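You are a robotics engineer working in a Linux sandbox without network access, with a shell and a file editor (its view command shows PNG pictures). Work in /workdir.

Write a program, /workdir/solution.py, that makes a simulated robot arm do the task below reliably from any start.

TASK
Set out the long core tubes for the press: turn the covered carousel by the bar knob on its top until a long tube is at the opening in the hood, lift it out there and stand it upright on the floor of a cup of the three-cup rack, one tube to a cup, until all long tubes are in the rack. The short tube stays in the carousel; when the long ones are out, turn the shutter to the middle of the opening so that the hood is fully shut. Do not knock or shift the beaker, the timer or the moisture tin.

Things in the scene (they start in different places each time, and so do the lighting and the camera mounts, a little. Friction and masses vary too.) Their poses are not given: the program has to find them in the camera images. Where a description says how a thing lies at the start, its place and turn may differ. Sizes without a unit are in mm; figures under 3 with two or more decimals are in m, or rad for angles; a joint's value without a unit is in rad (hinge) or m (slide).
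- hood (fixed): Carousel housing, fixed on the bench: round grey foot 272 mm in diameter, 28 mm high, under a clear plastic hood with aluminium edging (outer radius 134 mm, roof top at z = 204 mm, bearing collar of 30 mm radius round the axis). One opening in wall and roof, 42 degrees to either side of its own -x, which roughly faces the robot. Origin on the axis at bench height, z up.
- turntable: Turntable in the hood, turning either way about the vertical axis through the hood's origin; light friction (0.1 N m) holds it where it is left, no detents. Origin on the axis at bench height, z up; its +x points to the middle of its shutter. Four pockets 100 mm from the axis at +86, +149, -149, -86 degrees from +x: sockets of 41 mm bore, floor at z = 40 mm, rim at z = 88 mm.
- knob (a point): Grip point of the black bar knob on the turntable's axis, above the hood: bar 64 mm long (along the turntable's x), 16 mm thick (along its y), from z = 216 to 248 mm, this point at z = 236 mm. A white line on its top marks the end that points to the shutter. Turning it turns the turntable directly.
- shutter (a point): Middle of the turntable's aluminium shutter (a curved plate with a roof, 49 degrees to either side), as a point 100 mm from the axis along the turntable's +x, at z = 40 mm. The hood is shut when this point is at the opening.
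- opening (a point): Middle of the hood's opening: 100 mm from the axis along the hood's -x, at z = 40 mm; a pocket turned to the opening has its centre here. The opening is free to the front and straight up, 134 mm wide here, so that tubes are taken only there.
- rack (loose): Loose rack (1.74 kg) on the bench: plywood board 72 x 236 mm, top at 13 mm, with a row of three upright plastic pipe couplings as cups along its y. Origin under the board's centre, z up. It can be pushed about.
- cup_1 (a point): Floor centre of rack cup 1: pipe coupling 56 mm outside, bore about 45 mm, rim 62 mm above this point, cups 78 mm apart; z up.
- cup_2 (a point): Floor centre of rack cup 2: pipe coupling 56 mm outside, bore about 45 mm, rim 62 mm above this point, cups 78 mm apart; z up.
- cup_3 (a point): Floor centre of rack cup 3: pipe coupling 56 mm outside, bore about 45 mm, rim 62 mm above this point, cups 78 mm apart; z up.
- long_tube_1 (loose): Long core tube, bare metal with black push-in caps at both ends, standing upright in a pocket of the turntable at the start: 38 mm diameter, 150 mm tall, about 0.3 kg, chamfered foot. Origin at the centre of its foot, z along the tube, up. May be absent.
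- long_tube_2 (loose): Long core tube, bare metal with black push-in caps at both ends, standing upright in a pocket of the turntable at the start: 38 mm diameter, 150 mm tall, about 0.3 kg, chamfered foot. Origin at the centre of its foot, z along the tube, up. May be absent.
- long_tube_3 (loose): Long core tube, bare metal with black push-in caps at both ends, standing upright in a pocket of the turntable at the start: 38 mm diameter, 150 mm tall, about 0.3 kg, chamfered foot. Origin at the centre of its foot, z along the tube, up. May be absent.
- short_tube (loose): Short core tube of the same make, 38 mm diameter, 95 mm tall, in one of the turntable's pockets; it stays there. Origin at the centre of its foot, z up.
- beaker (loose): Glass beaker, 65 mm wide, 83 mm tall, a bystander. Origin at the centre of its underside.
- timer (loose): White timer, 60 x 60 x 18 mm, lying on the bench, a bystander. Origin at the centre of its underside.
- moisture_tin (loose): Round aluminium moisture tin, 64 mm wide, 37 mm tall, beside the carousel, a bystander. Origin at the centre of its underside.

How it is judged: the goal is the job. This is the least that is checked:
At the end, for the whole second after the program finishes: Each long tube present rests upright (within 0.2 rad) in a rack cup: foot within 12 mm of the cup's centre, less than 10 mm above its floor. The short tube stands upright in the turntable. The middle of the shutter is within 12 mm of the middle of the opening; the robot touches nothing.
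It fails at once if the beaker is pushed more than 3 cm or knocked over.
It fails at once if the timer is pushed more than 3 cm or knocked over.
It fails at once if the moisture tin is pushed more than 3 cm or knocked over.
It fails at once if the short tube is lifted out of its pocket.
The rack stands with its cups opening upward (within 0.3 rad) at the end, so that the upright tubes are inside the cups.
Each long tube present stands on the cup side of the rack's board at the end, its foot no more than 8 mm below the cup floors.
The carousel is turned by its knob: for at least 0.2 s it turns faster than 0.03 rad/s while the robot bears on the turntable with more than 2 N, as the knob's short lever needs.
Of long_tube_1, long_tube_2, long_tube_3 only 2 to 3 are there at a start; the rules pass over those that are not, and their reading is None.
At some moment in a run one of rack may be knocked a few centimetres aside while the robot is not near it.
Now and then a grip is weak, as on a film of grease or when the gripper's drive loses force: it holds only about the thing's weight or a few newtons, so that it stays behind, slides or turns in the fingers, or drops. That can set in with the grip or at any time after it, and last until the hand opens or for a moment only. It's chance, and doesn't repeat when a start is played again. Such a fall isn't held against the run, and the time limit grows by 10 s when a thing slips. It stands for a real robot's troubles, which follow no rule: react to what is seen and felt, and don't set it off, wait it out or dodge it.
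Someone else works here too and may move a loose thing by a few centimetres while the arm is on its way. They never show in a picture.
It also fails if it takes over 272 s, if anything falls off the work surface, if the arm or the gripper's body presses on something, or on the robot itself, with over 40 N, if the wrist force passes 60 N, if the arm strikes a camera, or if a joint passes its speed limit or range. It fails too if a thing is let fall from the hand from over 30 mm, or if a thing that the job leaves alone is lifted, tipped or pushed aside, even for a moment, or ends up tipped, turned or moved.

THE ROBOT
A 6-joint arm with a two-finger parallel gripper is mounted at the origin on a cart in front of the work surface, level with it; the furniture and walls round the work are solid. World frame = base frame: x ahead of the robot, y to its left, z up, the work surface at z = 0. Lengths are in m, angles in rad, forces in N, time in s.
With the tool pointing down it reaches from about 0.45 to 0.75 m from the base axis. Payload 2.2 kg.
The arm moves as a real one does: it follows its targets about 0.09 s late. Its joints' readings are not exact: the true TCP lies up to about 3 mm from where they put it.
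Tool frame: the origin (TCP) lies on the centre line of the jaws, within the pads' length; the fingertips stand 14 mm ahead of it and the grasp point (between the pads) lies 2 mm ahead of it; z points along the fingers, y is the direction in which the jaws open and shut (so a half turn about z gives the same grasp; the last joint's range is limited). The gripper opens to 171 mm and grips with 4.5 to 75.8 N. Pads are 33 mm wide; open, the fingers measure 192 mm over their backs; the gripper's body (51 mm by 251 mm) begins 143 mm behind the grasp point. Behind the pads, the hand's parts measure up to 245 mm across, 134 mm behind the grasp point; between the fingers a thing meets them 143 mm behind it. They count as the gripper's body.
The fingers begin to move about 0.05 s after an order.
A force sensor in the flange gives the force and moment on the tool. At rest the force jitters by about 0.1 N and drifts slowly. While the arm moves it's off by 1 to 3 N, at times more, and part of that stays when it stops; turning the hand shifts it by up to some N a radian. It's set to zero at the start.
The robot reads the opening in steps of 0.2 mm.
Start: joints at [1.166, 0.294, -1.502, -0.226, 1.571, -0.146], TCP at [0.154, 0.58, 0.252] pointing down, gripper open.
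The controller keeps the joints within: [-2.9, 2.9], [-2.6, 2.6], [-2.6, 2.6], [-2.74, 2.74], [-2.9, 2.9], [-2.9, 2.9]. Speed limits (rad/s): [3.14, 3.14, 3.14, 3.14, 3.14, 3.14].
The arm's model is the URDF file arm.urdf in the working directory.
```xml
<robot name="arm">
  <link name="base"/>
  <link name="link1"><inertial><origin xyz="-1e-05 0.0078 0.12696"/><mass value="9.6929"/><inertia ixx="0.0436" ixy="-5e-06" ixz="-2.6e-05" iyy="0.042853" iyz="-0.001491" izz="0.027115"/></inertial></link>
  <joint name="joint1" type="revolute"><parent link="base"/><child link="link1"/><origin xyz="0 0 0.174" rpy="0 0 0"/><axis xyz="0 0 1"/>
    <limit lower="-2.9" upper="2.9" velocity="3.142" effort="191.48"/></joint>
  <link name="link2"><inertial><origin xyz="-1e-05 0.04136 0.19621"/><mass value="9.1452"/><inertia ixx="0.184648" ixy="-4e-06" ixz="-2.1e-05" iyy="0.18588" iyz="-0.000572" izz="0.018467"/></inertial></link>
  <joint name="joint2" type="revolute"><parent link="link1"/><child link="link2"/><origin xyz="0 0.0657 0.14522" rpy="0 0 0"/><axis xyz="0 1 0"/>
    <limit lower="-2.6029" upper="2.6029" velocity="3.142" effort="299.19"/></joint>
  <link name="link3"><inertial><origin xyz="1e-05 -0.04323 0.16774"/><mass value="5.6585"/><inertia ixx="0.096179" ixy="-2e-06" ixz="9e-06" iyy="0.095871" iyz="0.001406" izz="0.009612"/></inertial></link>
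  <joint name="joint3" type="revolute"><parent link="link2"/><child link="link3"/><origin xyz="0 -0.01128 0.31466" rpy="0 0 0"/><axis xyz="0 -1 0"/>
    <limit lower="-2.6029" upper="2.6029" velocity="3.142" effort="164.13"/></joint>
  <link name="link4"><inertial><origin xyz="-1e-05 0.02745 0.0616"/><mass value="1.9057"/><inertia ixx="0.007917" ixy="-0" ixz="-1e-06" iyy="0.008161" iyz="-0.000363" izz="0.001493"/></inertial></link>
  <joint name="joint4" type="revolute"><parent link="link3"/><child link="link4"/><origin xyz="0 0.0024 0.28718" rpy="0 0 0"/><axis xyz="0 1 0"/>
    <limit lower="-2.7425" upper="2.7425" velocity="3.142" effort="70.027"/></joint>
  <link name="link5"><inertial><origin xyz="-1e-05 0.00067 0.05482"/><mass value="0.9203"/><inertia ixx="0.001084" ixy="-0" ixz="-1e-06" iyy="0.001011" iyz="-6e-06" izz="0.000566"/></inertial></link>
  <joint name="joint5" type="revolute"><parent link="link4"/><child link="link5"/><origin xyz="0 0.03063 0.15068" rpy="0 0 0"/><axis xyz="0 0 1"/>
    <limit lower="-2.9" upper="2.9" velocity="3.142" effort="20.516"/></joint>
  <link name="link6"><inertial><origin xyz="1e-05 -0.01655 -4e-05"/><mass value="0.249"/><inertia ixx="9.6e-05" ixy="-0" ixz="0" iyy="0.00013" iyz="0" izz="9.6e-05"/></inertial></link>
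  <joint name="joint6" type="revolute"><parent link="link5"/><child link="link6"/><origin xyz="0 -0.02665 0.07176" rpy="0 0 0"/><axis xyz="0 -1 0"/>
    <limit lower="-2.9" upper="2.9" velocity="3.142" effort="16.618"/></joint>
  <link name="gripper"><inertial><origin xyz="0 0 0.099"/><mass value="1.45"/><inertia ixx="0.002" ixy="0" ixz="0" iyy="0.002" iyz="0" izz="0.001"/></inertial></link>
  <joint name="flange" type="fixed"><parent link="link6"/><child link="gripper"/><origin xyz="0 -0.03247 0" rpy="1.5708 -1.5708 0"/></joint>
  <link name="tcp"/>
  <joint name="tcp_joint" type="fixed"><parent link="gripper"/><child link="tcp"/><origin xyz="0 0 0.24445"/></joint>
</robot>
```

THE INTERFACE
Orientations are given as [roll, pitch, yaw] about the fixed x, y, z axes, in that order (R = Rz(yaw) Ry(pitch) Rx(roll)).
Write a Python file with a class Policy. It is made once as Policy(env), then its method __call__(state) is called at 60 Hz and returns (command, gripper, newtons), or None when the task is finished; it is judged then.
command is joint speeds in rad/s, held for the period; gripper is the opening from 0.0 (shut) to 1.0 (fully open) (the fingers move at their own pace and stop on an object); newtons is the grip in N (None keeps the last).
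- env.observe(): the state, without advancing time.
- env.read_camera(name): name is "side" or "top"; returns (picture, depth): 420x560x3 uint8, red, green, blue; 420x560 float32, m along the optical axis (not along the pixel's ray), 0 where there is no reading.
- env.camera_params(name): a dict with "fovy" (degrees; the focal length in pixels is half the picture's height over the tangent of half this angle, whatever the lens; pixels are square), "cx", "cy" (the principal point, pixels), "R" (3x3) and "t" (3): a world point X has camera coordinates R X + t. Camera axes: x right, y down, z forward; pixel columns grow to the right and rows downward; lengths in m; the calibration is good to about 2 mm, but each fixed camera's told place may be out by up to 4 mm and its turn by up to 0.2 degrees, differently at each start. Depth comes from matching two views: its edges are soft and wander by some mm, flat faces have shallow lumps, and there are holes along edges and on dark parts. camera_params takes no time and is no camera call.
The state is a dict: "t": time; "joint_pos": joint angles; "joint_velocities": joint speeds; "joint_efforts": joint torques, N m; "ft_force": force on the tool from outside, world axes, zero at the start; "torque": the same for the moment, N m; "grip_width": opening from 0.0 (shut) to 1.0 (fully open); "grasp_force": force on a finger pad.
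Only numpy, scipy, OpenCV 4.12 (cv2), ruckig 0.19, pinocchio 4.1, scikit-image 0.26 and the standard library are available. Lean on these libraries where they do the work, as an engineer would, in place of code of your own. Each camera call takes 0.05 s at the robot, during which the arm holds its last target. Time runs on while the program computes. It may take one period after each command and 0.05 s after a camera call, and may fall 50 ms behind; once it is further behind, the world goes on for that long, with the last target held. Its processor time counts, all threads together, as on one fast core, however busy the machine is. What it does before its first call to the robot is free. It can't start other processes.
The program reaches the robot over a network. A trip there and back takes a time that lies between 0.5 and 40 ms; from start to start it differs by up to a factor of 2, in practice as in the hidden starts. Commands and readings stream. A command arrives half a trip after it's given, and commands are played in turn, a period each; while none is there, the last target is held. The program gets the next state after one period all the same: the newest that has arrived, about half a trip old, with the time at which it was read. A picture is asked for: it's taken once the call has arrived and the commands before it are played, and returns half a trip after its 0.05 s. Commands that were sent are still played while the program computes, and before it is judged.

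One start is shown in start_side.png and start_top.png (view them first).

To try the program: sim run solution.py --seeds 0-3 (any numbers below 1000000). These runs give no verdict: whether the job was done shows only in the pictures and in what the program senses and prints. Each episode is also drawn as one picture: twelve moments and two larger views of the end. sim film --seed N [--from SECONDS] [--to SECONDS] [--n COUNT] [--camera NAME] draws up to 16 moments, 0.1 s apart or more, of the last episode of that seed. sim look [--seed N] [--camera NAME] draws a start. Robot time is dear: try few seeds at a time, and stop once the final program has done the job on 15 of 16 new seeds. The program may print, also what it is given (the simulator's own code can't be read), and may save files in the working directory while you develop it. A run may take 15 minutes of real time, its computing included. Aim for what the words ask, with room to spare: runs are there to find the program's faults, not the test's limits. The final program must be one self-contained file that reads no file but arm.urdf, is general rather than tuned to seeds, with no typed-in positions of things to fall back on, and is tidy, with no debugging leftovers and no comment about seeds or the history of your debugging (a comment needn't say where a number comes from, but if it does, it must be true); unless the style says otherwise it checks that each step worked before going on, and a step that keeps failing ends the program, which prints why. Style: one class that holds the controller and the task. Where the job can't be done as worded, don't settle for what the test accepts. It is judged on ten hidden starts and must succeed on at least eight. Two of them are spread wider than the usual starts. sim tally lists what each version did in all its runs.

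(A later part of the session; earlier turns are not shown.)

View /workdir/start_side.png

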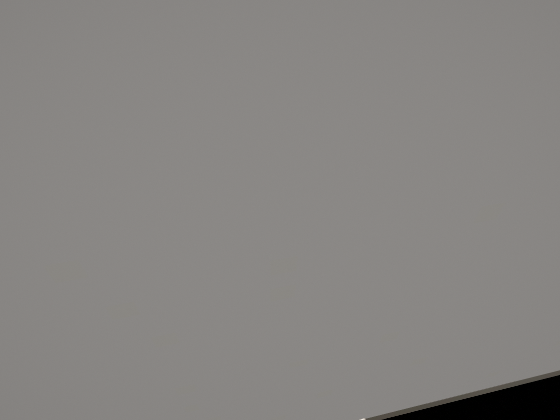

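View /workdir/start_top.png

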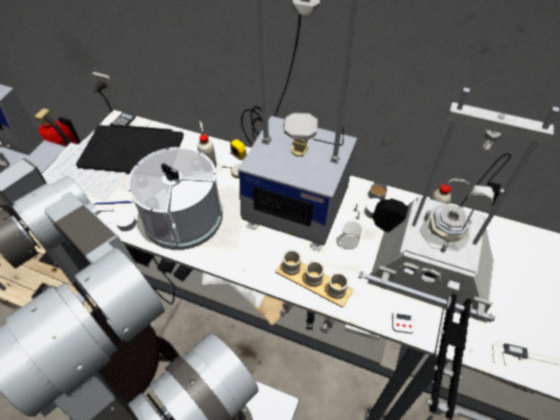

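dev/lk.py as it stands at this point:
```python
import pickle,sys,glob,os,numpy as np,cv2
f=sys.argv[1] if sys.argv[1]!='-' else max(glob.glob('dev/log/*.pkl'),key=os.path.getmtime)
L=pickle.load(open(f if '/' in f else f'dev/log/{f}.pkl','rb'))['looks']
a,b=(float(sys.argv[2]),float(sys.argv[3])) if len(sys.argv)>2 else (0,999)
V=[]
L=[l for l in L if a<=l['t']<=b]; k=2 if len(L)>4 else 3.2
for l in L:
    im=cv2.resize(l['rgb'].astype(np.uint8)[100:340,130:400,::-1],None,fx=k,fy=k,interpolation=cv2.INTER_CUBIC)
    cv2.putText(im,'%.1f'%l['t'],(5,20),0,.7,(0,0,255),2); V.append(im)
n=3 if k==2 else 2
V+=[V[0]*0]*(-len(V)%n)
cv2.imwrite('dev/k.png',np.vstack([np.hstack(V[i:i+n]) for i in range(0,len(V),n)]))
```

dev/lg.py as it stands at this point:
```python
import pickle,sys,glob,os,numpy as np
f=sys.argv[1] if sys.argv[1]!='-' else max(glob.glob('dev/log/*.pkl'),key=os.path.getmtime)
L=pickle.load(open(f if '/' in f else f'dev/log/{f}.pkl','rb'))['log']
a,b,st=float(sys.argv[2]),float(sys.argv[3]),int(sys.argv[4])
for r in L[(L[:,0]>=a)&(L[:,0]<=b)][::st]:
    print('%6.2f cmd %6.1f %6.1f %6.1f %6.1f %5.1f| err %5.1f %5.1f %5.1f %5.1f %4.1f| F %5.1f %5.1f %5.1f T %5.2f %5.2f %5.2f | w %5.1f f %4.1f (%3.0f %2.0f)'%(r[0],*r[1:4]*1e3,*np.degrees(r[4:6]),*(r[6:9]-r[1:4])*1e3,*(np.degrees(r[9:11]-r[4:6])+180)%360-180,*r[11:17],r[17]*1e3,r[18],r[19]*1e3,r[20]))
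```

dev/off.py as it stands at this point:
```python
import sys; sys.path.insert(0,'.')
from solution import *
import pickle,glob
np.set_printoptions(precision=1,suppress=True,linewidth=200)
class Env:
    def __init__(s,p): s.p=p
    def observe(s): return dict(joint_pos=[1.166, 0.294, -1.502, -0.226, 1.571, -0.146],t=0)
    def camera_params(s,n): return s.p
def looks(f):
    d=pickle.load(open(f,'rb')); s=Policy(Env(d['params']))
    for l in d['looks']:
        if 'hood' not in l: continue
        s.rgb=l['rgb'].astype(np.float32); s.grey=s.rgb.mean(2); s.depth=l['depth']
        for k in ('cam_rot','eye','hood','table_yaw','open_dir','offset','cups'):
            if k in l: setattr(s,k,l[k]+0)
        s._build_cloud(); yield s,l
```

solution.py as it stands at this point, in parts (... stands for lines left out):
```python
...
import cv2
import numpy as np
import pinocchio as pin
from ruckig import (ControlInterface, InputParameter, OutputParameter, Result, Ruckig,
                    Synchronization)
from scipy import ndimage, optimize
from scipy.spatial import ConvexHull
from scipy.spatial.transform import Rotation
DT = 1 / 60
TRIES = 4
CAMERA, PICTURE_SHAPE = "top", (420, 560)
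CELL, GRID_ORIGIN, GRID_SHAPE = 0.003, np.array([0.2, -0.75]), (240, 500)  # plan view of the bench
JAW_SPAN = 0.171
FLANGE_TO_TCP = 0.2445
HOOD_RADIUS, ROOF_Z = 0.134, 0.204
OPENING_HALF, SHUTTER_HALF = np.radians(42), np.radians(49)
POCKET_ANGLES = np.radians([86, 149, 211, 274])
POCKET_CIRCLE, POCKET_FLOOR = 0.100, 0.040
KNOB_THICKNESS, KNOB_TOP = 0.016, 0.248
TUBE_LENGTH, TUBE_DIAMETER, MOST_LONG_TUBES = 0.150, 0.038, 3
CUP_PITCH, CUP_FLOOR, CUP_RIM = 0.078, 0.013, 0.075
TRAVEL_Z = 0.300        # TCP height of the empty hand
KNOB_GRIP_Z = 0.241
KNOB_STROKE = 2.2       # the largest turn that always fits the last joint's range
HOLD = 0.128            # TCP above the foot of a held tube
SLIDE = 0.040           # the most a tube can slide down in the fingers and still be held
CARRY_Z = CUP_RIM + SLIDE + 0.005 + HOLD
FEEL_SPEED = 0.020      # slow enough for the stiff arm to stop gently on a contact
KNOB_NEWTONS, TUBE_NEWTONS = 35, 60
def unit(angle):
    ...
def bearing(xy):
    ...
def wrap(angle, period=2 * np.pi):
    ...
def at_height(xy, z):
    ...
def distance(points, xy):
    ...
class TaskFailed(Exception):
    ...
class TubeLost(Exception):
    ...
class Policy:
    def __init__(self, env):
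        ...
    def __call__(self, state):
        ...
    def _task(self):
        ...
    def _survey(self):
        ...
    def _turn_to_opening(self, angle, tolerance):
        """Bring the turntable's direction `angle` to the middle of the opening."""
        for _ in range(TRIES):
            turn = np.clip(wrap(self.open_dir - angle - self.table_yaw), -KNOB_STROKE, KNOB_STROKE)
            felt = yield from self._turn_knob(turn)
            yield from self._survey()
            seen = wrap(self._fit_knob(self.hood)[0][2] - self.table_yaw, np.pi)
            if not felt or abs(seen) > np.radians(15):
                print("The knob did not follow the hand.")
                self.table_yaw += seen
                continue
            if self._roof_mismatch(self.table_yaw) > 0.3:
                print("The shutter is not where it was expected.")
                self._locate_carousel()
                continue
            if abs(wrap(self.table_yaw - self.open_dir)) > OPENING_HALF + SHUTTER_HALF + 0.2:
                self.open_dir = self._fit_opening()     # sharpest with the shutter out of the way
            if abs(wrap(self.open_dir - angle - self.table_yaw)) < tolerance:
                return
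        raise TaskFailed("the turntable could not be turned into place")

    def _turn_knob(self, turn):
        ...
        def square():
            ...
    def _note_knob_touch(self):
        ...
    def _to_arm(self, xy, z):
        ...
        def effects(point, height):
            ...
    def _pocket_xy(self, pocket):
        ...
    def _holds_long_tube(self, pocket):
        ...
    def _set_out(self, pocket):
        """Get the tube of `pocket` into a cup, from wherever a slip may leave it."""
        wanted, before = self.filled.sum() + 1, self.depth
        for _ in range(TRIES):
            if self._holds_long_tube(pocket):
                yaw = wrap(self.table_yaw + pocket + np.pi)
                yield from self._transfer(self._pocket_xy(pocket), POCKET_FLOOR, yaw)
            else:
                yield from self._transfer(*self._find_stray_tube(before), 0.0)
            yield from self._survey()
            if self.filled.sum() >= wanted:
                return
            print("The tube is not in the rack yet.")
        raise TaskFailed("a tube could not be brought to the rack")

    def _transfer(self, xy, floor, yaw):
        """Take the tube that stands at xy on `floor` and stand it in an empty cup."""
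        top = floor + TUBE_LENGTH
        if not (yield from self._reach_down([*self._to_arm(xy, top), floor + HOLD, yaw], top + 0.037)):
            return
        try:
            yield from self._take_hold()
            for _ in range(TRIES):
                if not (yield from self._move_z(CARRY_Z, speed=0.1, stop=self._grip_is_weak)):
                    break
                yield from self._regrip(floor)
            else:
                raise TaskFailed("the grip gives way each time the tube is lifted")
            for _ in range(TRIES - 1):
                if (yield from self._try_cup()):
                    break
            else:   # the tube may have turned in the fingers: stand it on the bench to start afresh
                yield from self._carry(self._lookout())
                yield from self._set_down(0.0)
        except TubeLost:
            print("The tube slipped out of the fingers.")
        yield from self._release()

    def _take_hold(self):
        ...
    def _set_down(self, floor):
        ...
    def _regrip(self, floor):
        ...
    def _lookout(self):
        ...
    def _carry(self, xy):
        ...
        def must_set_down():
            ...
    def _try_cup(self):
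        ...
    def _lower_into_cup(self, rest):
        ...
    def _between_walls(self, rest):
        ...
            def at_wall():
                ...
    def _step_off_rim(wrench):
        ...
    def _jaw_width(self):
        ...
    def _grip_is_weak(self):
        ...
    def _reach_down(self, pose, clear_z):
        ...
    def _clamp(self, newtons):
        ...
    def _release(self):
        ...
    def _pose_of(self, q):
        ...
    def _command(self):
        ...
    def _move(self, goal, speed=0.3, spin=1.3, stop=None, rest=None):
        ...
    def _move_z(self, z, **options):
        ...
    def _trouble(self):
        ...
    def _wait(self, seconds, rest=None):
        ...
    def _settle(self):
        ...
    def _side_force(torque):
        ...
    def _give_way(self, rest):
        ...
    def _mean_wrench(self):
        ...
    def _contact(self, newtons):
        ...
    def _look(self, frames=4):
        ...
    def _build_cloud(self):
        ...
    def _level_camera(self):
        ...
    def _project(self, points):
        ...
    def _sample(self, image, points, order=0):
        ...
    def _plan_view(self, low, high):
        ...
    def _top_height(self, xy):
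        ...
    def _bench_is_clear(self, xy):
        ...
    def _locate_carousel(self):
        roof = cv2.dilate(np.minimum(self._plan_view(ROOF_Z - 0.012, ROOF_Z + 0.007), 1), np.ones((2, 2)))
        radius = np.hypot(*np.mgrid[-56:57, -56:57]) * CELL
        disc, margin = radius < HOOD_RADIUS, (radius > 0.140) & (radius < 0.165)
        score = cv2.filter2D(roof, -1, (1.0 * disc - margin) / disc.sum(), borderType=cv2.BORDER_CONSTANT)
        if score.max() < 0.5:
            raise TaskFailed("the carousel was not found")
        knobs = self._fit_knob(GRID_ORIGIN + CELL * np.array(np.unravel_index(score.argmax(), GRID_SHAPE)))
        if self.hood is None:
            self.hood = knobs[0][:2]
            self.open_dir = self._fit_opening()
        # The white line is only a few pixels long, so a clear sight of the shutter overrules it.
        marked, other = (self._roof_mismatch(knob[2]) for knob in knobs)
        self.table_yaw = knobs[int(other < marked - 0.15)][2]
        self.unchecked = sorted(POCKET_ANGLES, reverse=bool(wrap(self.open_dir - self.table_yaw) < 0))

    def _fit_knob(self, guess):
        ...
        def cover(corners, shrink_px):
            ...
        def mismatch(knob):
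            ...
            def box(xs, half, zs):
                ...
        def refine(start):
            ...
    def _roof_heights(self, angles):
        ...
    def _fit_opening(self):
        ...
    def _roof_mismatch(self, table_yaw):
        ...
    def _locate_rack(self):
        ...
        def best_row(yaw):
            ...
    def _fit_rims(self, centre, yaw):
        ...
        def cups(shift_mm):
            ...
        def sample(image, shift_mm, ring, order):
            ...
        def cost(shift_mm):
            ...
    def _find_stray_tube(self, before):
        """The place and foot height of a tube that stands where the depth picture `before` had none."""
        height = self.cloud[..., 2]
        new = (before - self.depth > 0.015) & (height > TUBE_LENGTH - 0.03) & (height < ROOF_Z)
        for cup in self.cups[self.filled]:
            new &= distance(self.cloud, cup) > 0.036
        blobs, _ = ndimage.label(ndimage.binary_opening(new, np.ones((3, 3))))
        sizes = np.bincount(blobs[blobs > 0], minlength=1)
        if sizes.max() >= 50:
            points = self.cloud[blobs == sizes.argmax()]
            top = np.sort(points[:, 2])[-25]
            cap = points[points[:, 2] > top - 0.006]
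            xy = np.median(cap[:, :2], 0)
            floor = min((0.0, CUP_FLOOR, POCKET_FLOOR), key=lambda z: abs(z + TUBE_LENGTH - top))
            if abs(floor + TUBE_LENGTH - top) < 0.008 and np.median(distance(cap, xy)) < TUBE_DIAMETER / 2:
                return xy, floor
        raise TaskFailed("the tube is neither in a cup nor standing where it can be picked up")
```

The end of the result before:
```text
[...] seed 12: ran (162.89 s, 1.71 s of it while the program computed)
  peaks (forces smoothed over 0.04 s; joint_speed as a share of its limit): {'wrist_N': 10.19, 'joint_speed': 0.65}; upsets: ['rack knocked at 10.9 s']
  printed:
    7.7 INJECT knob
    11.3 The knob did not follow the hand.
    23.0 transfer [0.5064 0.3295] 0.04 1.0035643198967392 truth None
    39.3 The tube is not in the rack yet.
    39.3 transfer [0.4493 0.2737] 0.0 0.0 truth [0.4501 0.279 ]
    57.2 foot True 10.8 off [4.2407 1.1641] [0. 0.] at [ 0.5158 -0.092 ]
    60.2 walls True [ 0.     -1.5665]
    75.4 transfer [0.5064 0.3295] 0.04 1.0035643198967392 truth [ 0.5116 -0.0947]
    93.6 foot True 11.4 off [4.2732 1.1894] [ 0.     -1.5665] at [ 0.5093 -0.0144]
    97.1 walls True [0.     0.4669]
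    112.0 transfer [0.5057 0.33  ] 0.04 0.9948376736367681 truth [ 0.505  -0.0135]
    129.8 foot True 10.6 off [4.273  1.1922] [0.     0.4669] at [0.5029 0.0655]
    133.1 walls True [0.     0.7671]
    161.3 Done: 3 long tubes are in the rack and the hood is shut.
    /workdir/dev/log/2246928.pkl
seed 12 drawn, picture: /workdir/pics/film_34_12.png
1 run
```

```bash
cd /workdir; python - <<'E'
s=open('solution.py').read()
s=s.replace("""                return xy, floor
""","""                return xy + 0.003 * unit(bearing(xy - self.eye[:2])), floor    # only the near side is seen
""")
open('solution.py','w').write(s)
E
time sim run solution.py --seeds 100-107 | cut -c1-250
```

```text
seed 100: ran (112.69 s, 1.12 s of it while the program computed)
  peaks (forces smoothed over 0.04 s; joint_speed as a share of its limit): {'wrist_N': 24.14, 'joint_speed': 0.62}; upsets: ['rack knocked at 18.7 s']
  printed:
    Done: 2 long tubes are in the rack and the hood is shut.
seed 101: ran (138.03 s, 1.15 s of it while the program computed)
  peaks (forces smoothed over 0.04 s; joint_speed as a share of its limit): {'wrist_N': 26.26, 'joint_speed': 0.63}; upsets: ['rack knocked at 35.3 s']
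  printed:
    Done: 3 long tubes are in the rack and the hood is shut.
seed 102: ran (117.6 s, 1.24 s of it while the program computed)
  peaks (forces smoothed over 0.04 s; joint_speed as a share of its limit): {'wrist_N': 25.65, 'joint_speed': 0.65}; upsets: ['rack was moved 26 mm at 22.4 s', 'rack knocked at 53.4 s']
  printed:
    The tube did not go into the cup.
    Done: 2 long tubes are in the rack and the hood is shut.
seed 103: ran (134.23 s, 1.22 s of it while the program computed)
  peaks (forces smoothed over 0.04 s; joint_speed as a share of its limit): {'wrist_N': 24.56, 'joint_speed': 0.47}; upsets: ['rack was moved 18 mm at 23.8 s', 'rack knocked at 34.2 s']
  printed:
    The tube did not go into the cup.
    The tube did not go into the cup.
    Done: 2 long tubes are in the rack and the hood is shut.
seed 104: ran (137.52 s, 1.29 s of it while the program computed)
  peaks (forces smoothed over 0.04 s; joint_speed as a share of its limit): {'wrist_N': 27.13, 'joint_speed': 0.67}; upsets: ['rack knocked at 35.2 s']
  printed:
    Done: 3 long tubes are in the rack and the hood is shut.
seed 105: ran (159.82 s, 1.33 s of it while the program computed)
  peaks (forces smoothed over 0.04 s; joint_speed as a share of its limit): {'wrist_N': 23.49, 'joint_speed': 0.6}; upsets: ['rack was moved 29 mm at 38.4 s', 'rack knocked at 45.8 s']
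  printed:
    The tube did not go into the cup.
    The tube did not go into the cup.
    Done: 3 long tubes are in the rack and the hood is shut.
seed 106: ran (139.59 s, 1.26 s of it while the program computed)
  peaks (forces smoothed over 0.04 s; joint_speed as a share of its limit): {'wrist_N': 21.25, 'joint_speed': 0.46}; upsets: ['rack knocked at 50.7 s']
  printed:
    Weak grip: closing again.
    Done: 3 long tubes are in the rack and the hood is shut.
seed 107: ran (42.95 s, 0.72 s of it while the program computed)
  peaks (forces smoothed over 0.04 s; joint_speed as a share of its limit): {'wrist_N': 25.39, 'joint_speed': 0.36}; upsets: ['rack knocked at 18.3 s']
  printed:
    The fingers met something on the way down.
    The tube is not in the rack yet.
    The fingers met something on the way down.
    The tube is not in the rack yet.
    The fingers met something on the way down.
    The tube is not in the rack yet.
    The fingers met something on the way down.
    The tube is not in the rack yet.
    Stopped: a tube could not be brought to the rack.
seed 100 drawn, picture: /workdir/pics/film_42_100.png
seed 101 drawn, picture: /workdir/pics/film_42_101.png
seed 102 drawn, picture: /workdir/pics/film_42_102.png
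seed 103 drawn, picture: /workdir/pics/film_42_103.png
seed 104 drawn, picture: /workdir/pics/film_42_104.png
seed 105 drawn, picture: /workdir/pics/film_42_105.png
seed 106 drawn, picture: /workdir/pics/film_42_106.png
seed 107 drawn, picture: /workdir/pics/film_42_107.png
8 run

real	5m53.423s
user	0m0.041s
sys	0m0.003s
```

```bash
cd /workdir; dev/go 107 | cut -c1-200; python dev/lk.py - 0 14; python dev/lg.py - 2.5 17 15; python - <<'E'
import pickle,glob,os
d=pickle.load(open(max(glob.glob('dev/log/*.pkl'),key=os.path.getmtime),'rb'))
for l in d['looks'][1:3]: print({k:l.get(k) for k in('hood','table_yaw','open_dir','offset')})
E
```

View /workdir/dev/k.png

```text
seed 107: ran (42.73 s, 0.46 s of it while the program computed)
  peaks (forces smoothed over 0.04 s; joint_speed as a share of its limit): {'wrist_N': 25.38, 'joint_speed': 0.36}; upsets: ['rack knocked at 18.3 s']
  printed:
    16.7 The fingers met something on the way down.
    19.6 The tube is not in the rack yet.
    23.9 The fingers met something on the way down.
    26.7 The tube is not in the rack yet.
    31.1 The fingers met something on the way down.
    34.0 The tube is not in the rack yet.
    38.3 The fingers met something on the way down.
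    41.2 The tube is not in the rack yet.
    41.2 Stopped: a tube could not be brought to the rack.
    /workdir/dev/log/2251168.pkl
seed 107 drawn, picture: /workdir/pics/film_43_107.png
1 run
  2.51 cmd  483.5  422.6  300.0  -20.9   0.0| err -26.4  13.5   5.7   8.0  0.0| F  -5.0  -0.1  -0.6 T -0.05 -0.07 -0.17 | w  60.0 f  0.0 ( 60 20)
  2.76 cmd  541.3  395.5  300.0  -37.7   0.0| err -20.7  10.5   5.3   6.4  0.0| F  -5.1   1.9   0.6 T -0.08 -0.13 -0.13 | w  60.0 f  0.0 ( 60 20)
  3.01 cmd  566.1  383.9  300.0  -44.9   0.0| err  -4.1   2.1   4.0   1.8  0.0| F  -3.7   1.9  -0.8 T -0.12 -0.16 -0.12 | w  60.0 f  0.0 ( 60 20)
  3.26 cmd  566.9  383.4  297.6  -45.2   0.0| err   1.6   0.5   8.1   0.0  0.0| F  -5.0   2.5   0.4 T -0.03 -0.08 -0.09 | w  60.0 f  0.0 ( 60 20)
  3.51 cmd  566.9  383.4  275.2  -45.2   0.0| err   1.8   0.9  16.8   0.0  0.0| F  -5.5   2.3   0.0 T -0.05 -0.04 -0.09 | w  60.0 f  0.0 ( 60 20)
  3.76 cmd  566.9  383.4  272.0  -45.2   0.0| err   1.6   0.8   6.9   0.0  0.0| F  -4.6   3.0   0.8 T -0.05 -0.07 -0.11 | w  60.0 f  0.0 ( 60 20)
  4.01 cmd  566.9  383.4  272.0  -45.2   0.0| err   1.9   1.1   7.4   0.0  0.0| F  -4.9   2.5   0.3 T -0.06 -0.05 -0.09 | w  60.0 f  0.0 ( 60 20)
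  4.26 cmd  566.9  383.4  271.9  -45.2   0.0| err   0.4   0.4   1.8   0.0  0.0| F  -4.5   2.0   0.3 T -0.09 -0.03 -0.09 | w  60.0 f  0.0 ( 60 20)
  4.51 cmd  566.9  383.4  266.1  -45.2   0.0| err   0.5   0.4   4.3   0.0  0.0| F  -4.8   2.7   0.1 T -0.06 -0.08 -0.12 | w  60.0 f  0.0 ( 60 20)
  4.76 cmd  566.9  383.4  259.9  -45.2   0.0| err   0.2   0.2   3.9   0.0  0.0| F  -5.2   2.3  -0.1 T -0.06 -0.06 -0.11 | w  60.0 f  0.0 ( 60 20)
  5.01 cmd  566.9  383.4  253.6  -45.2   0.0| err   0.3   0.1   3.6  -0.0  0.0| F  -5.1   2.2   0.7 T -0.06 -0.05 -0.14 | w  60.0 f  0.0 ( 60 20)
  5.26 cmd  566.9  383.4  247.4  -45.2   0.0| err   0.3   0.0   3.6  -0.0  0.0| F  -5.1   2.2   0.8 T -0.05 -0.04 -0.10 | w  60.0 f  0.0 ( 60 20)
  5.51 cmd  566.9  383.4  241.3  -45.2   0.0| err   0.3   0.0   3.4  -0.0  0.0| F  -5.1   1.8   0.4 T -0.06 -0.07 -0.10 | w  60.0 f  0.0 ( 60 20)
  5.76 cmd  566.9  383.4  241.0  -45.2   0.0| err   0.2   0.0   0.8  -0.0  0.0| F  -4.8   1.9   0.4 T -0.06 -0.08 -0.10 | w  60.0 f  0.0 ( 60 20)
  6.01 cmd  566.9  383.4  241.0  -45.2   0.0| err   0.3   0.1   0.9  -0.0  0.0| F  -4.6   2.7   0.6 T -0.04 -0.08 -0.09 | w  60.0 f  0.0 ( 60 20)
  6.26 cmd  566.9  383.4  241.0  -45.2   0.0| err   0.2   0.0   0.7  -0.0  0.0| F  -5.1   2.2   0.1 T -0.06 -0.07 -0.10 | w  54.7 f  0.0 ( 48 10)
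  6.51 cmd  566.9  383.4  241.0  -45.2   0.0| err   0.2  -0.0   0.6  -0.0  0.0| F  -5.2   2.0  -0.3 T -0.06 -0.09 -0.09 | w  39.9 f  0.0 ( 33 10)
  6.76 cmd  568.2  384.2  241.0  -45.2   0.0| err   0.5   0.6   0.9   0.0  0.0| F  12.5  12.8 -13.9 T  2.78 -4.79  0.09 | w  29.0 f  9.3 (  0 10)
  7.01 cmd  570.5  385.6  241.0  -45.2   0.0| err   1.0   0.2   0.8  -0.0  0.0| F  13.4  12.1 -13.8 T  2.60 -5.07  0.08 | w  21.0 f  9.9 (  0 10)
  7.26 cmd  572.8  386.9  241.0  -45.2   0.0| err   0.5   0.3   0.8  -0.0  0.0| F   6.2   9.9  -8.2 T  1.94 -3.15  0.07 | w  16.1 f 10.0 (  0 10)
  7.51 cmd  573.2  387.2  241.0  -45.2   0.0| err   0.2   0.0   0.8  -0.1  0.0| F  -4.2   4.0  -2.7 T  0.40 -0.49 -0.10 | w  15.9 f 35.0 (  0 35)
  7.76 cmd  573.3  387.4  241.0  -45.2   0.0| err   0.1  -0.1   0.8  -0.0  0.0| F  -5.1   2.6  -3.1 T  0.34 -0.20 -0.09 | w  15.9 f 35.0 (  0 35)
  8.01 cmd  573.3  387.4  241.0  -41.9   0.0| err   0.1  -0.2   0.8  -2.4  0.0| F  -7.3   1.4  -2.2 T  0.04  0.39 -0.28 | w  15.9 f 35.0 (  0 35)
  8.26 cmd  572.7  387.2  241.0  -32.2   0.0| err   0.3  -0.4   0.8  -4.3  0.0| F -14.5  -3.8   2.7 T -1.11  2.28 -0.25 | w  15.9 f 35.0 (  0 35)
  8.51 cmd  572.0  386.9  241.0  -22.3   0.0| err   0.6  -0.6   0.8  -4.2  0.0| F  -8.0  -2.5   0.3 T -0.54  0.93 -0.23 | w  15.9 f 35.0 (  0 35)
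  8.76 cmd  571.6  386.6  241.0  -18.5   0.0| err   0.8  -0.9   0.8  -0.7  0.0| F  -6.6  -2.9   0.5 T -0.60  0.78 -0.16 | w  15.9 f 35.0 (  0 35)
  9.01 cmd  571.5  386.5  241.0  -18.5   0.0| err   1.0  -0.8   0.8  -0.1  0.0| F  -2.7  -1.5  -1.9 T -0.33 -0.12 -0.22 | w  15.9 f 35.0 (  0 35)
  9.26 cmd  571.6  386.5  241.0  -18.5   0.0| err   0.8  -0.7   0.8  -0.1  0.0| F  -0.2  -1.2  -3.4 T -0.33 -0.76 -0.22 | w  15.9 f 35.0 (  0 35)
  9.51 cmd  571.6  386.5  241.0  -18.5   0.0| err  -0.5   2.1   2.0   0.1  0.0| F  -4.9   1.3   0.6 T  0.01 -0.02 -0.13 | w  28.6 f  0.0 ( 36 35)
  9.76 cmd  571.6  386.5  241.3  -18.5   0.0| err  -0.1   1.2   1.5   0.1  0.0| F  -4.2   0.6  -0.5 T -0.04 -0.08 -0.13 | w  35.8 f  0.0 ( 36 35)
 10.01 cmd  571.6  386.5  265.5  -18.5   0.0| err  -1.4  -0.5 -17.9   0.0  0.0| F  -4.0   0.3  -2.4 T -0.05 -0.05 -0.13 | w  35.8 f  0.0 ( 36 35)
 10.26 cmd  571.6  386.5  298.0  -18.5   0.0| err   0.9   0.6  -7.3   0.0  0.0| F  -4.5   0.9   0.3 T -0.04 -0.09 -0.12 | w  35.8 f  0.0 ( 36 35)
 10.51 cmd  570.1  388.0  300.0  -18.1   0.0| err   1.7  -1.4   1.4  -0.4  0.0| F  -4.3   0.9  -0.6 T -0.05 -0.05 -0.14 | w  35.8 f  0.0 ( 36 35)
 10.76 cmd  535.0  414.3  300.0  -10.3   0.0| err  21.7 -15.0  -1.5  -4.7  0.0| F  -2.8   1.2   0.5 T -0.07 -0.23 -0.14 | w  35.8 f  0.0 ( 36 35)
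 11.01 cmd  458.0  445.8  300.0    6.8   0.0| err  35.5 -13.5  -0.3  -7.9  0.0| F  -2.1   2.6  -0.0 T -0.03 -0.09 -0.12 | w  35.8 f  0.0 ( 36 35)
 11.26 cmd  375.0  477.3  300.0   25.4   0.0| err  35.0 -13.2   1.9  -8.0  0.0| F  -2.0  -1.7  -2.1 T  0.02 -0.04 -0.11 | w  35.8 f  0.0 ( 36 35)
 11.51 cmd  292.1  508.8  300.0   44.1   0.0| err  35.0 -13.3   2.1  -8.0  0.0| F  -1.9  -0.5  -0.1 T -0.04 -0.01 -0.09 | w  35.8 f  0.0 ( 36 35)
 11.76 cmd  210.3  540.3  300.0   62.4   0.0| err  33.9 -13.5   2.3  -7.7  0.0| F  -0.5  -2.4  -0.5 T -0.03  0.01 -0.03 | w  35.8 f  0.0 ( 36 35)
 12.01 cmd  159.8  570.9  300.0   73.5   0.0| err  14.1 -12.5   3.3  -3.5  0.0| F  -2.0  -0.9  -0.9 T -0.04  0.15  0.01 | w  35.8 f  0.0 ( 36 35)
 12.26 cmd  152.7  578.0  300.0   75.2   0.0| err  -0.5  -0.2   0.6  -0.0  0.0| F   0.3   1.1  -0.4 T  0.02  0.06  0.04 | w  35.8 f  0.0 ( 36 35)
 12.83 cmd  156.1  575.5  300.0   75.1   0.0| err  -2.8   2.5   1.2   0.0  0.0| F  -0.1  -0.0   0.0 T -0.02  0.06  0.02 | w  41.0 f  0.0 ( 60 35)
 13.08 cmd  197.7  544.4  300.0   74.3   0.0| err -24.0  17.8   0.1   0.6  0.0| F  -1.4   1.3  -0.1 T  0.07  0.15  0.01 | w  59.7 f  0.0 ( 60 35)
 13.33 cmd  289.4  476.2  300.0   72.4   0.0| err -45.5  34.0   1.4   1.0  0.0| F  -1.7   1.6   0.1 T  0.09  0.16  0.01 | w  60.0 f  0.0 ( 60 35)
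 13.58 cmd  410.9  385.8  300.0   70.0   0.0| err -51.5  38.1   2.6   1.0  0.0| F  -1.3   2.7   0.2 T -0.05 -0.01  0.01 | w  60.0 f  0.0 ( 60 35)
 13.83 cmd  498.0  320.9  300.0   68.3   0.0| err -30.5  21.6   1.9   0.4  0.0| F   1.7  -0.6   0.2 T -0.15 -0.14 -0.01 | w  60.0 f  0.0 ( 60 35)
 14.08 cmd  535.1  293.3  300.0   67.5   0.0| err  -8.8   5.0   0.6  -0.1  0.0| F   1.1  -0.9  -0.9 T -0.11 -0.13 -0.01 | w  60.0 f  0.0 ( 60 35)
 14.33 cmd  537.1  291.7  298.4   67.5   0.0| err   0.0  -0.2   2.6  -0.0  0.0| F  -0.4   0.1   0.2 T -0.02  0.03 -0.00 | w  60.0 f  0.0 ( 60 35)
 14.58 cmd  537.1  291.7  265.3   67.5   0.0| err   1.3   0.8  23.2   0.0  0.0| F   0.6   0.7   2.0 T -0.03  0.02  0.04 | w  60.0 f  0.0 ( 60 35)
 14.83 cmd  537.1  291.7  229.5   67.5   0.0| err  -1.0  -0.1  10.8   0.0  0.0| F   0.7   1.2  -1.2 T -0.04  0.01  0.03 | w  60.0 f  0.0 ( 60 35)
 15.08 cmd  537.1  291.7  227.0   67.5   0.0| err   0.3   0.4   1.3   0.0  0.0| F   0.1   0.4   1.3 T -0.02 -0.03 -0.01 | w  60.0 f  0.0 ( 60 35)
 15.33 cmd  537.1  291.7  227.0   67.5   0.0| err   0.4   0.5   1.4   0.0  0.0| F   0.2  -0.3  -0.2 T -0.01  0.02  0.01 | w  60.0 f  0.0 ( 60 35)
 15.58 cmd  537.1  291.7  226.9   67.5   0.0| err   0.4   0.1   1.1  -0.0  0.0| F  -0.2  -0.3  -0.1 T -0.04  0.04 -0.00 | w  60.0 f  0.0 ( 60 35)
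 15.83 cmd  537.1  291.7  221.1   67.5   0.0| err   0.3  -0.1   3.3  -0.0  0.0| F   0.7   0.9   0.3 T -0.04 -0.00  0.01 | w  60.0 f  0.0 ( 60 35)
 16.08 cmd  537.1  291.7  214.9   67.5   0.0| err   0.0  -0.3   2.5  -0.0  0.0| F  -0.2  -0.5   0.4 T -0.05 -0.00  0.01 | w  60.0 f  0.0 ( 60 35)
 16.33 cmd  537.1  291.7  208.6   67.5   0.0| err   0.0  -0.3   2.4  -0.0  0.0| F  -0.5  -0.1   0.6 T -0.05 -0.00 -0.00 | w  60.0 f  0.0 ( 60 35)
 16.58 cmd  537.1  291.7  202.4   67.5   0.0| err   0.4  -0.3   2.8  -0.0  0.0| F   0.5  -0.4   4.3 T -0.23 -0.18  0.01 | w  60.0 f  2.3 ( 60 35)
 16.83 cmd  537.1  291.7  199.8   67.5   0.0| err   3.8   0.3   4.7  -0.0  0.0| F   0.3  -0.8  12.6 T -0.43 -0.51 -0.01 | w  60.0 f  6.4 ( 60 35)
{'hood': array([0.56693067, 0.38344293]), 'table_yaw': array(2.81870674), 'open_dir': array(4.3196899), 'offset': array([0.00909882, 0.00109676])}
{'hood': array([0.56693067, 0.38344293]), 'table_yaw': array(2.81870674), 'open_dir': array(4.3196899), 'offset': array([0.00909882, 0.00109676])}
```

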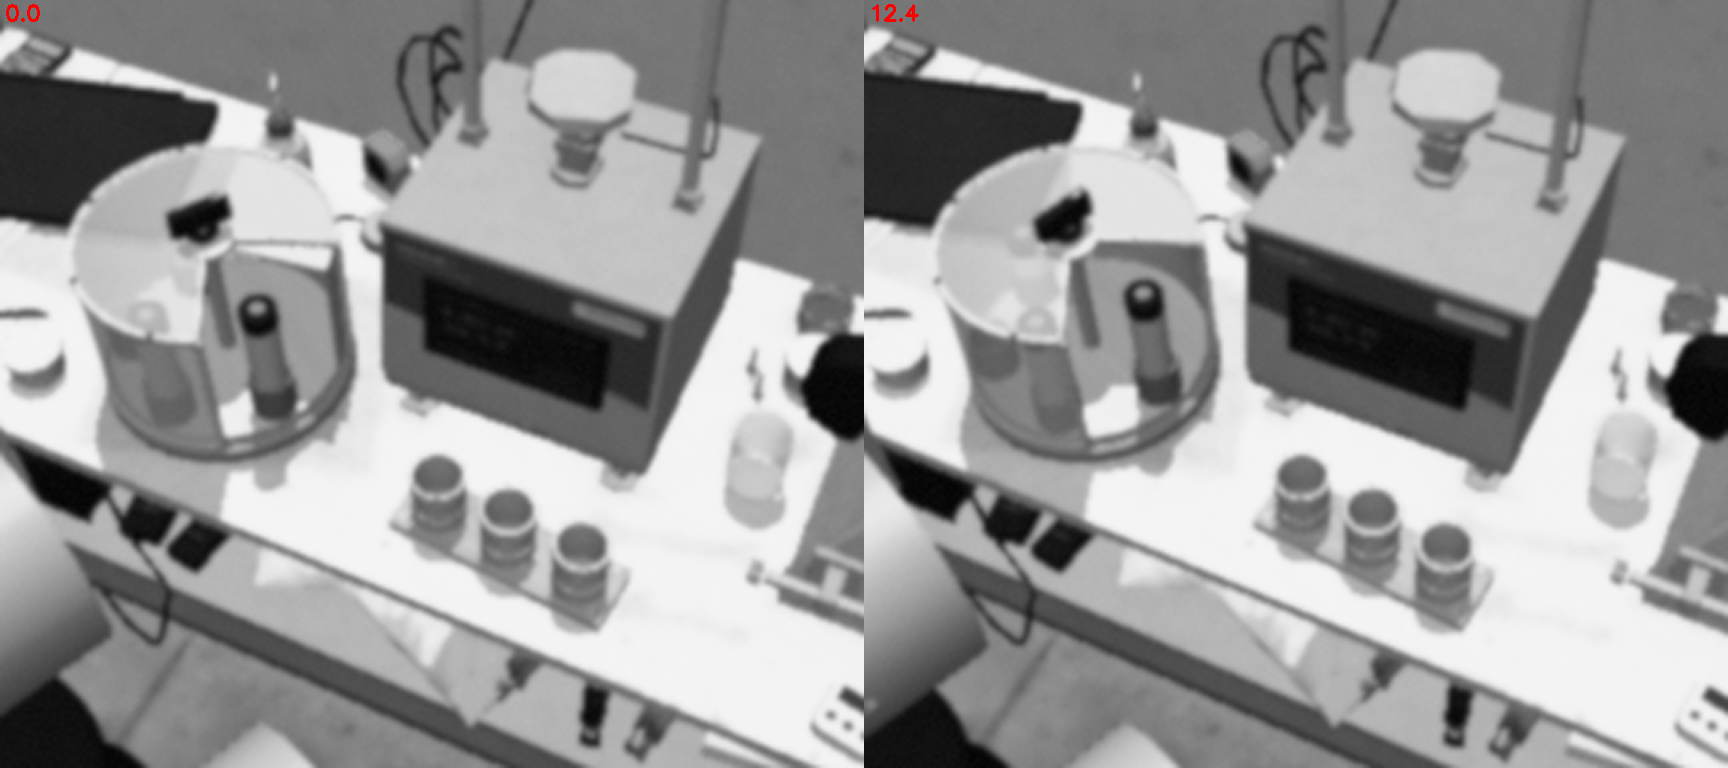

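```bash
cd /workdir; cat > dev/e5.py <<'E'
from off import *
d=pickle.load(open('dev/log/2251168.pkl','rb')); s=Policy(Env(d['params']))
for l in d['looks'][:2]:
    s.grey=l['rgb'].astype(np.float32).mean(2); s.depth=l['depth']; s.cam_rot=d['looks'][1]['cam_rot']; s.eye=d['looks'][1]['eye']; s._build_cloud()
    s.hood=d['looks'][1]['hood']; k=s._fit_knob(s.hood); s.open_dir=s._fit_opening()
    print(np.degrees([k[0][2],k[1][2],s.open_dir]),[s._roof_mismatch(x[2]) for x in k])
    a=np.radians(np.arange(200,305,3)); h=s._roof_heights(a)
    print(np.c_[np.degrees(a),np.mean(~(h>.174),0)*100,np.nanmedian(h,0)*1e3].T.astype(int))
    u,v=s._project(at_height(s.hood,.232)).round().astype(int)
    cv2.imwrite('dev/k%d.png'%(l['t']>1),cv2.resize(s.grey[v-25:v+45,u-25:u+55].astype(np.uint8),None,fx=10,fy=10,interpolation=0))
E
python dev/e5.py
```

View /workdir/dev/k0.png

```text
[327.4 135.6 247.5] [np.float64(0.016666666666666666), np.float64(0.11666666666666667)]
[[200 203 206 209 212 215 218 221 224 227 230 233 236 239 242 245 248 251 254 257 260 263 266 269 272 275 278 281 284 287 290 293 296 299 302]
 [  0   0   0  15 100 100 100 100 100 100 100  85  65  60  65  70 100 100 100 100 100 100 100 100 100  75   0   0   0   0   0   0   0   0   0]
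 [201 201 198 182  79  49  89 108 104  74  72  56  77  51  64  49  44  46  41  39  38  39  39  46  72 173 187 193 195 195 197 198 200 199 199]]
[344.7 156.5 250.5] [np.float64(0.0), np.float64(0.0)]
[[200 203 206 209 212 215 218 221 224 227 230 233 236 239 242 245 248 251 254 257 260 263 266 269 272 275 278 281 284 287 290 293 296 299 302]
 [  0   0   0  10  95 100 100 100 100 100 100 100 100 100 100  75  65  60  60  65  75 100 100 100 100 100 100 100 100  95  60   0   0   0   0]
 [202 201 200 188 164  67  89 108 106  75  48  39  39  40  41  43  49  79 109 102  62  51  41  38  40  48  59  70  87 123 169 191 199 199 200]]
```

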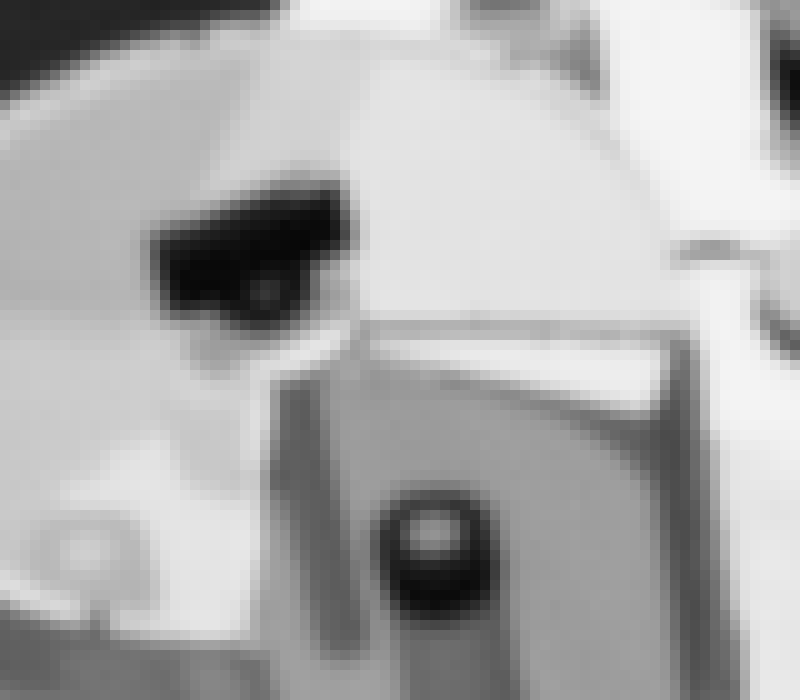

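```bash
cd /workdir; python - <<'E'
s=open('solution.py').read()
def rep(a,b):
    global s
    assert s.count(a)==1,(a,s.count(a))
    s=s.replace(a,b)
rep("other < marked - 0.15","other < marked - 0.06")
rep('''        self.unchecked = sorted(POCKET_ANGLES, reverse=bool(wrap(self.open_dir - self.table_yaw) < 0))
''','''        at_opening = wrap(self.open_dir - self.table_yaw)
        self.unchecked = sorted(POCKET_ANGLES, reverse=bool(at_opening < 0))
        if abs(at_opening) > SHUTTER_HALF:
            # With the shutter off to one side the knob looks much the same either way round.
            # At the second pocket a mix-up cannot go unseen, as the shutter would be in the opening.
            self.unchecked[:2] = self.unchecked[1::-1]
''')
rep("seen = wrap(self._fit_knob(self.hood)[0][2] - self.table_yaw, np.pi)","seen = min((wrap(knob[2] - self.table_yaw) for knob in self._fit_knob(self.hood)), key=abs)")
rep("for _ in range(TRIES - 1):","for _ in range(TRIES):")
open('solution.py','w').write(s)
E
cat > dev/flip.py <<'E'

_Q=Policy
class Policy(_Q):
    def _locate_carousel(s):
        first=s.hood is None
        if first:
            m=s._roof_mismatch; s._roof_mismatch=lambda y:-m(y)
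        super()._locate_carousel()
        if first: del s._roof_mismatch
        print(np.degrees(s.table_yaw),np.degrees(s.unchecked))
E
dev/go 107 dev/flip.py | cut -c1-200
```

```text
seed 107: ran (139.48 s, 1.09 s of it while the program computed)
  peaks (forces smoothed over 0.04 s; joint_speed as a share of its limit): {'wrist_N': 25.49, 'joint_speed': 0.68}; upsets: ['rack knocked at 18.3 s']
  printed:
    0.0 134.8485158863459 [149.  86. 211. 274.]
    11.8 The shutter is not where it was expected.
    11.8 274.6820402826147 [274. 211. 149.  86.]
    137.9 Done: 2 long tubes are in the rack and the hood is shut.
    /workdir/dev/log/2252972.pkl
seed 107 drawn, picture: /workdir/pics/film_44_107.png
1 run
```

```bash
cd /workdir; md5sum solution.py; sim run solution.py --seeds 200-207 | tee dev/f1.txt | cut -c1-250
```

```text
6647b5e127b334dd0e0deb24a7d9bcbf  solution.py
seed 200: ran (137.84 s, 1.52 s of it while the program computed)
  peaks (forces smoothed over 0.04 s; joint_speed as a share of its limit): {'wrist_N': 27.72, 'joint_speed': 0.65}
  printed:
    Done: 3 long tubes are in the rack and the hood is shut.
seed 201: ran (185.83 s, 1.38 s of it while the program computed)
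  peaks (forces smoothed over 0.04 s; joint_speed as a share of its limit): {'wrist_N': 24.6, 'joint_speed': 0.47}; upsets: ['rack knocked at 41.0 s']
  printed:
    The tube did not go into the cup.
    The tube did not go into the cup.
    The tube did not go into the cup.
    The tube did not go into the cup.
    The tube is not in the rack yet.
    The tube did not go into the cup.
    Done: 2 long tubes are in the rack and the hood is shut.
seed 202: ran (117.14 s, 1.11 s of it while the program computed)
  peaks (forces smoothed over 0.04 s; joint_speed as a share of its limit): {'wrist_N': 19.22, 'joint_speed': 0.51}; upsets: ['rack knocked at 20.5 s']
  printed:
    Done: 2 long tubes are in the rack and the hood is shut.
seed 203: ran (151.92 s, 1.5 s of it while the program computed)
  peaks (forces smoothed over 0.04 s; joint_speed as a share of its limit): {'wrist_N': 26.37, 'joint_speed': 0.65}; upsets: ['rack knocked at 24.8 s', 'rack was moved 23 mm at 30.0 s']
  printed:
    The tube did not go into the cup.
    Done: 3 long tubes are in the rack and the hood is shut.
seed 204: ran (112.61 s, 1.35 s of it while the program computed)
  peaks (forces smoothed over 0.04 s; joint_speed as a share of its limit): {'wrist_N': 9.98, 'joint_speed': 0.65}; upsets: ['rack knocked at 53.1 s']
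  printed:
    Done: 2 long tubes are in the rack and the hood is shut.
seed 205: ran (146.6 s, 1.28 s of it while the program computed)
  peaks (forces smoothed over 0.04 s; joint_speed as a share of its limit): {'wrist_N': 12.52, 'joint_speed': 0.65}; upsets: ['rack was moved 21 mm at 26.6 s', 'rack knocked at 46.9 s']
  printed:
    The tube did not go into the cup.
    Done: 3 long tubes are in the rack and the hood is shut.
seed 206: ran (139.94 s, 1.14 s of it while the program computed)
  peaks (forces smoothed over 0.04 s; joint_speed as a share of its limit): {'wrist_N': 15.11, 'joint_speed': 0.46}; upsets: ['rack knocked at 54.8 s']
  printed:
    Done: 3 long tubes are in the rack and the hood is shut.
seed 207: ran (126.37 s, 1.2 s of it while the program computed)
  peaks (forces smoothed over 0.04 s; joint_speed as a share of its limit): {'wrist_N': 26.84, 'joint_speed': 0.63}; upsets: ['rack knocked at 7.9 s', 'rack was moved 16 mm at 24.1 s']
  printed:
    The tube did not go into the cup.
    Weak grip: closing again.
    Done: 2 long tubes are in the rack and the hood is shut.
seed 200 drawn, picture: /workdir/pics/film_52_200.png
seed 201 drawn, picture: /workdir/pics/film_52_201.png
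seed 202 drawn, picture: /workdir/pics/film_52_202.png
seed 203 drawn, picture: /workdir/pics/film_52_203.png
seed 204 drawn, picture: /workdir/pics/film_52_204.png
seed 205 drawn, picture: /workdir/pics/film_52_205.png
seed 206 drawn, picture: /workdir/pics/film_52_206.png
seed 207 drawn, picture: /workdir/pics/film_52_207.png
8 run
```

```bash
cd /workdir; cat > dev/ft.py <<'E'

_Q=Policy
class Policy(_Q):
    def _lower_into_cup(s, rest):
        r=yield from super()._lower_into_cup(rest)
        print('foot',r,round((s.pose[2]-HOLD)*1e3,1),'off',s.offset*1e3,s.cup_offset*1e3,'at',s.pose[:2],s.cups[~s.filled][-1]); return r
    def _between_walls(s,rest):
        r=yield from super()._between_walls(rest); print('walls',r,s.cup_offset*1e3); return r
    def _step_off_rim(s,w):
        print('wrench',w,(np.array([-w[4],w[3]])-.3725*w[:2])/w[2]*1e3); return super()._step_off_rim(w)
E
dev/go 201 dev/ft.py | cut -c1-200; python dev/lk.py - 10 90
```

View /workdir/dev/k.png

```text
seed 201: stopped at 88.90 s: the force at the wrist passed 60 N (88.9 s, 0.58 s of it while the program computed)
  peaks (forces smoothed over 0.04 s; joint_speed as a share of its limit): {'wrist_N': 67.26, 'joint_speed': 0.45}; upsets: ['rack knocked at 41.0 s']
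  printed:
    32.7 Weak grip: closing again.
    46.4 foot False 5.0 off [7.9022 2.4177] [0. 0.] at [ 0.4527 -0.1712] [ 0.4468 -0.1712]
    46.4 The tube did not go into the cup.
    59.1 foot True 11.8 off [7.9022 2.4177] [0. 0.] at [ 0.5239 -0.141 ] [ 0.5177 -0.1411]
    62.3 walls True [ 0.     -1.3665]
seed 201 drawn, picture: /workdir/pics/film_53_201.png
1 run
```

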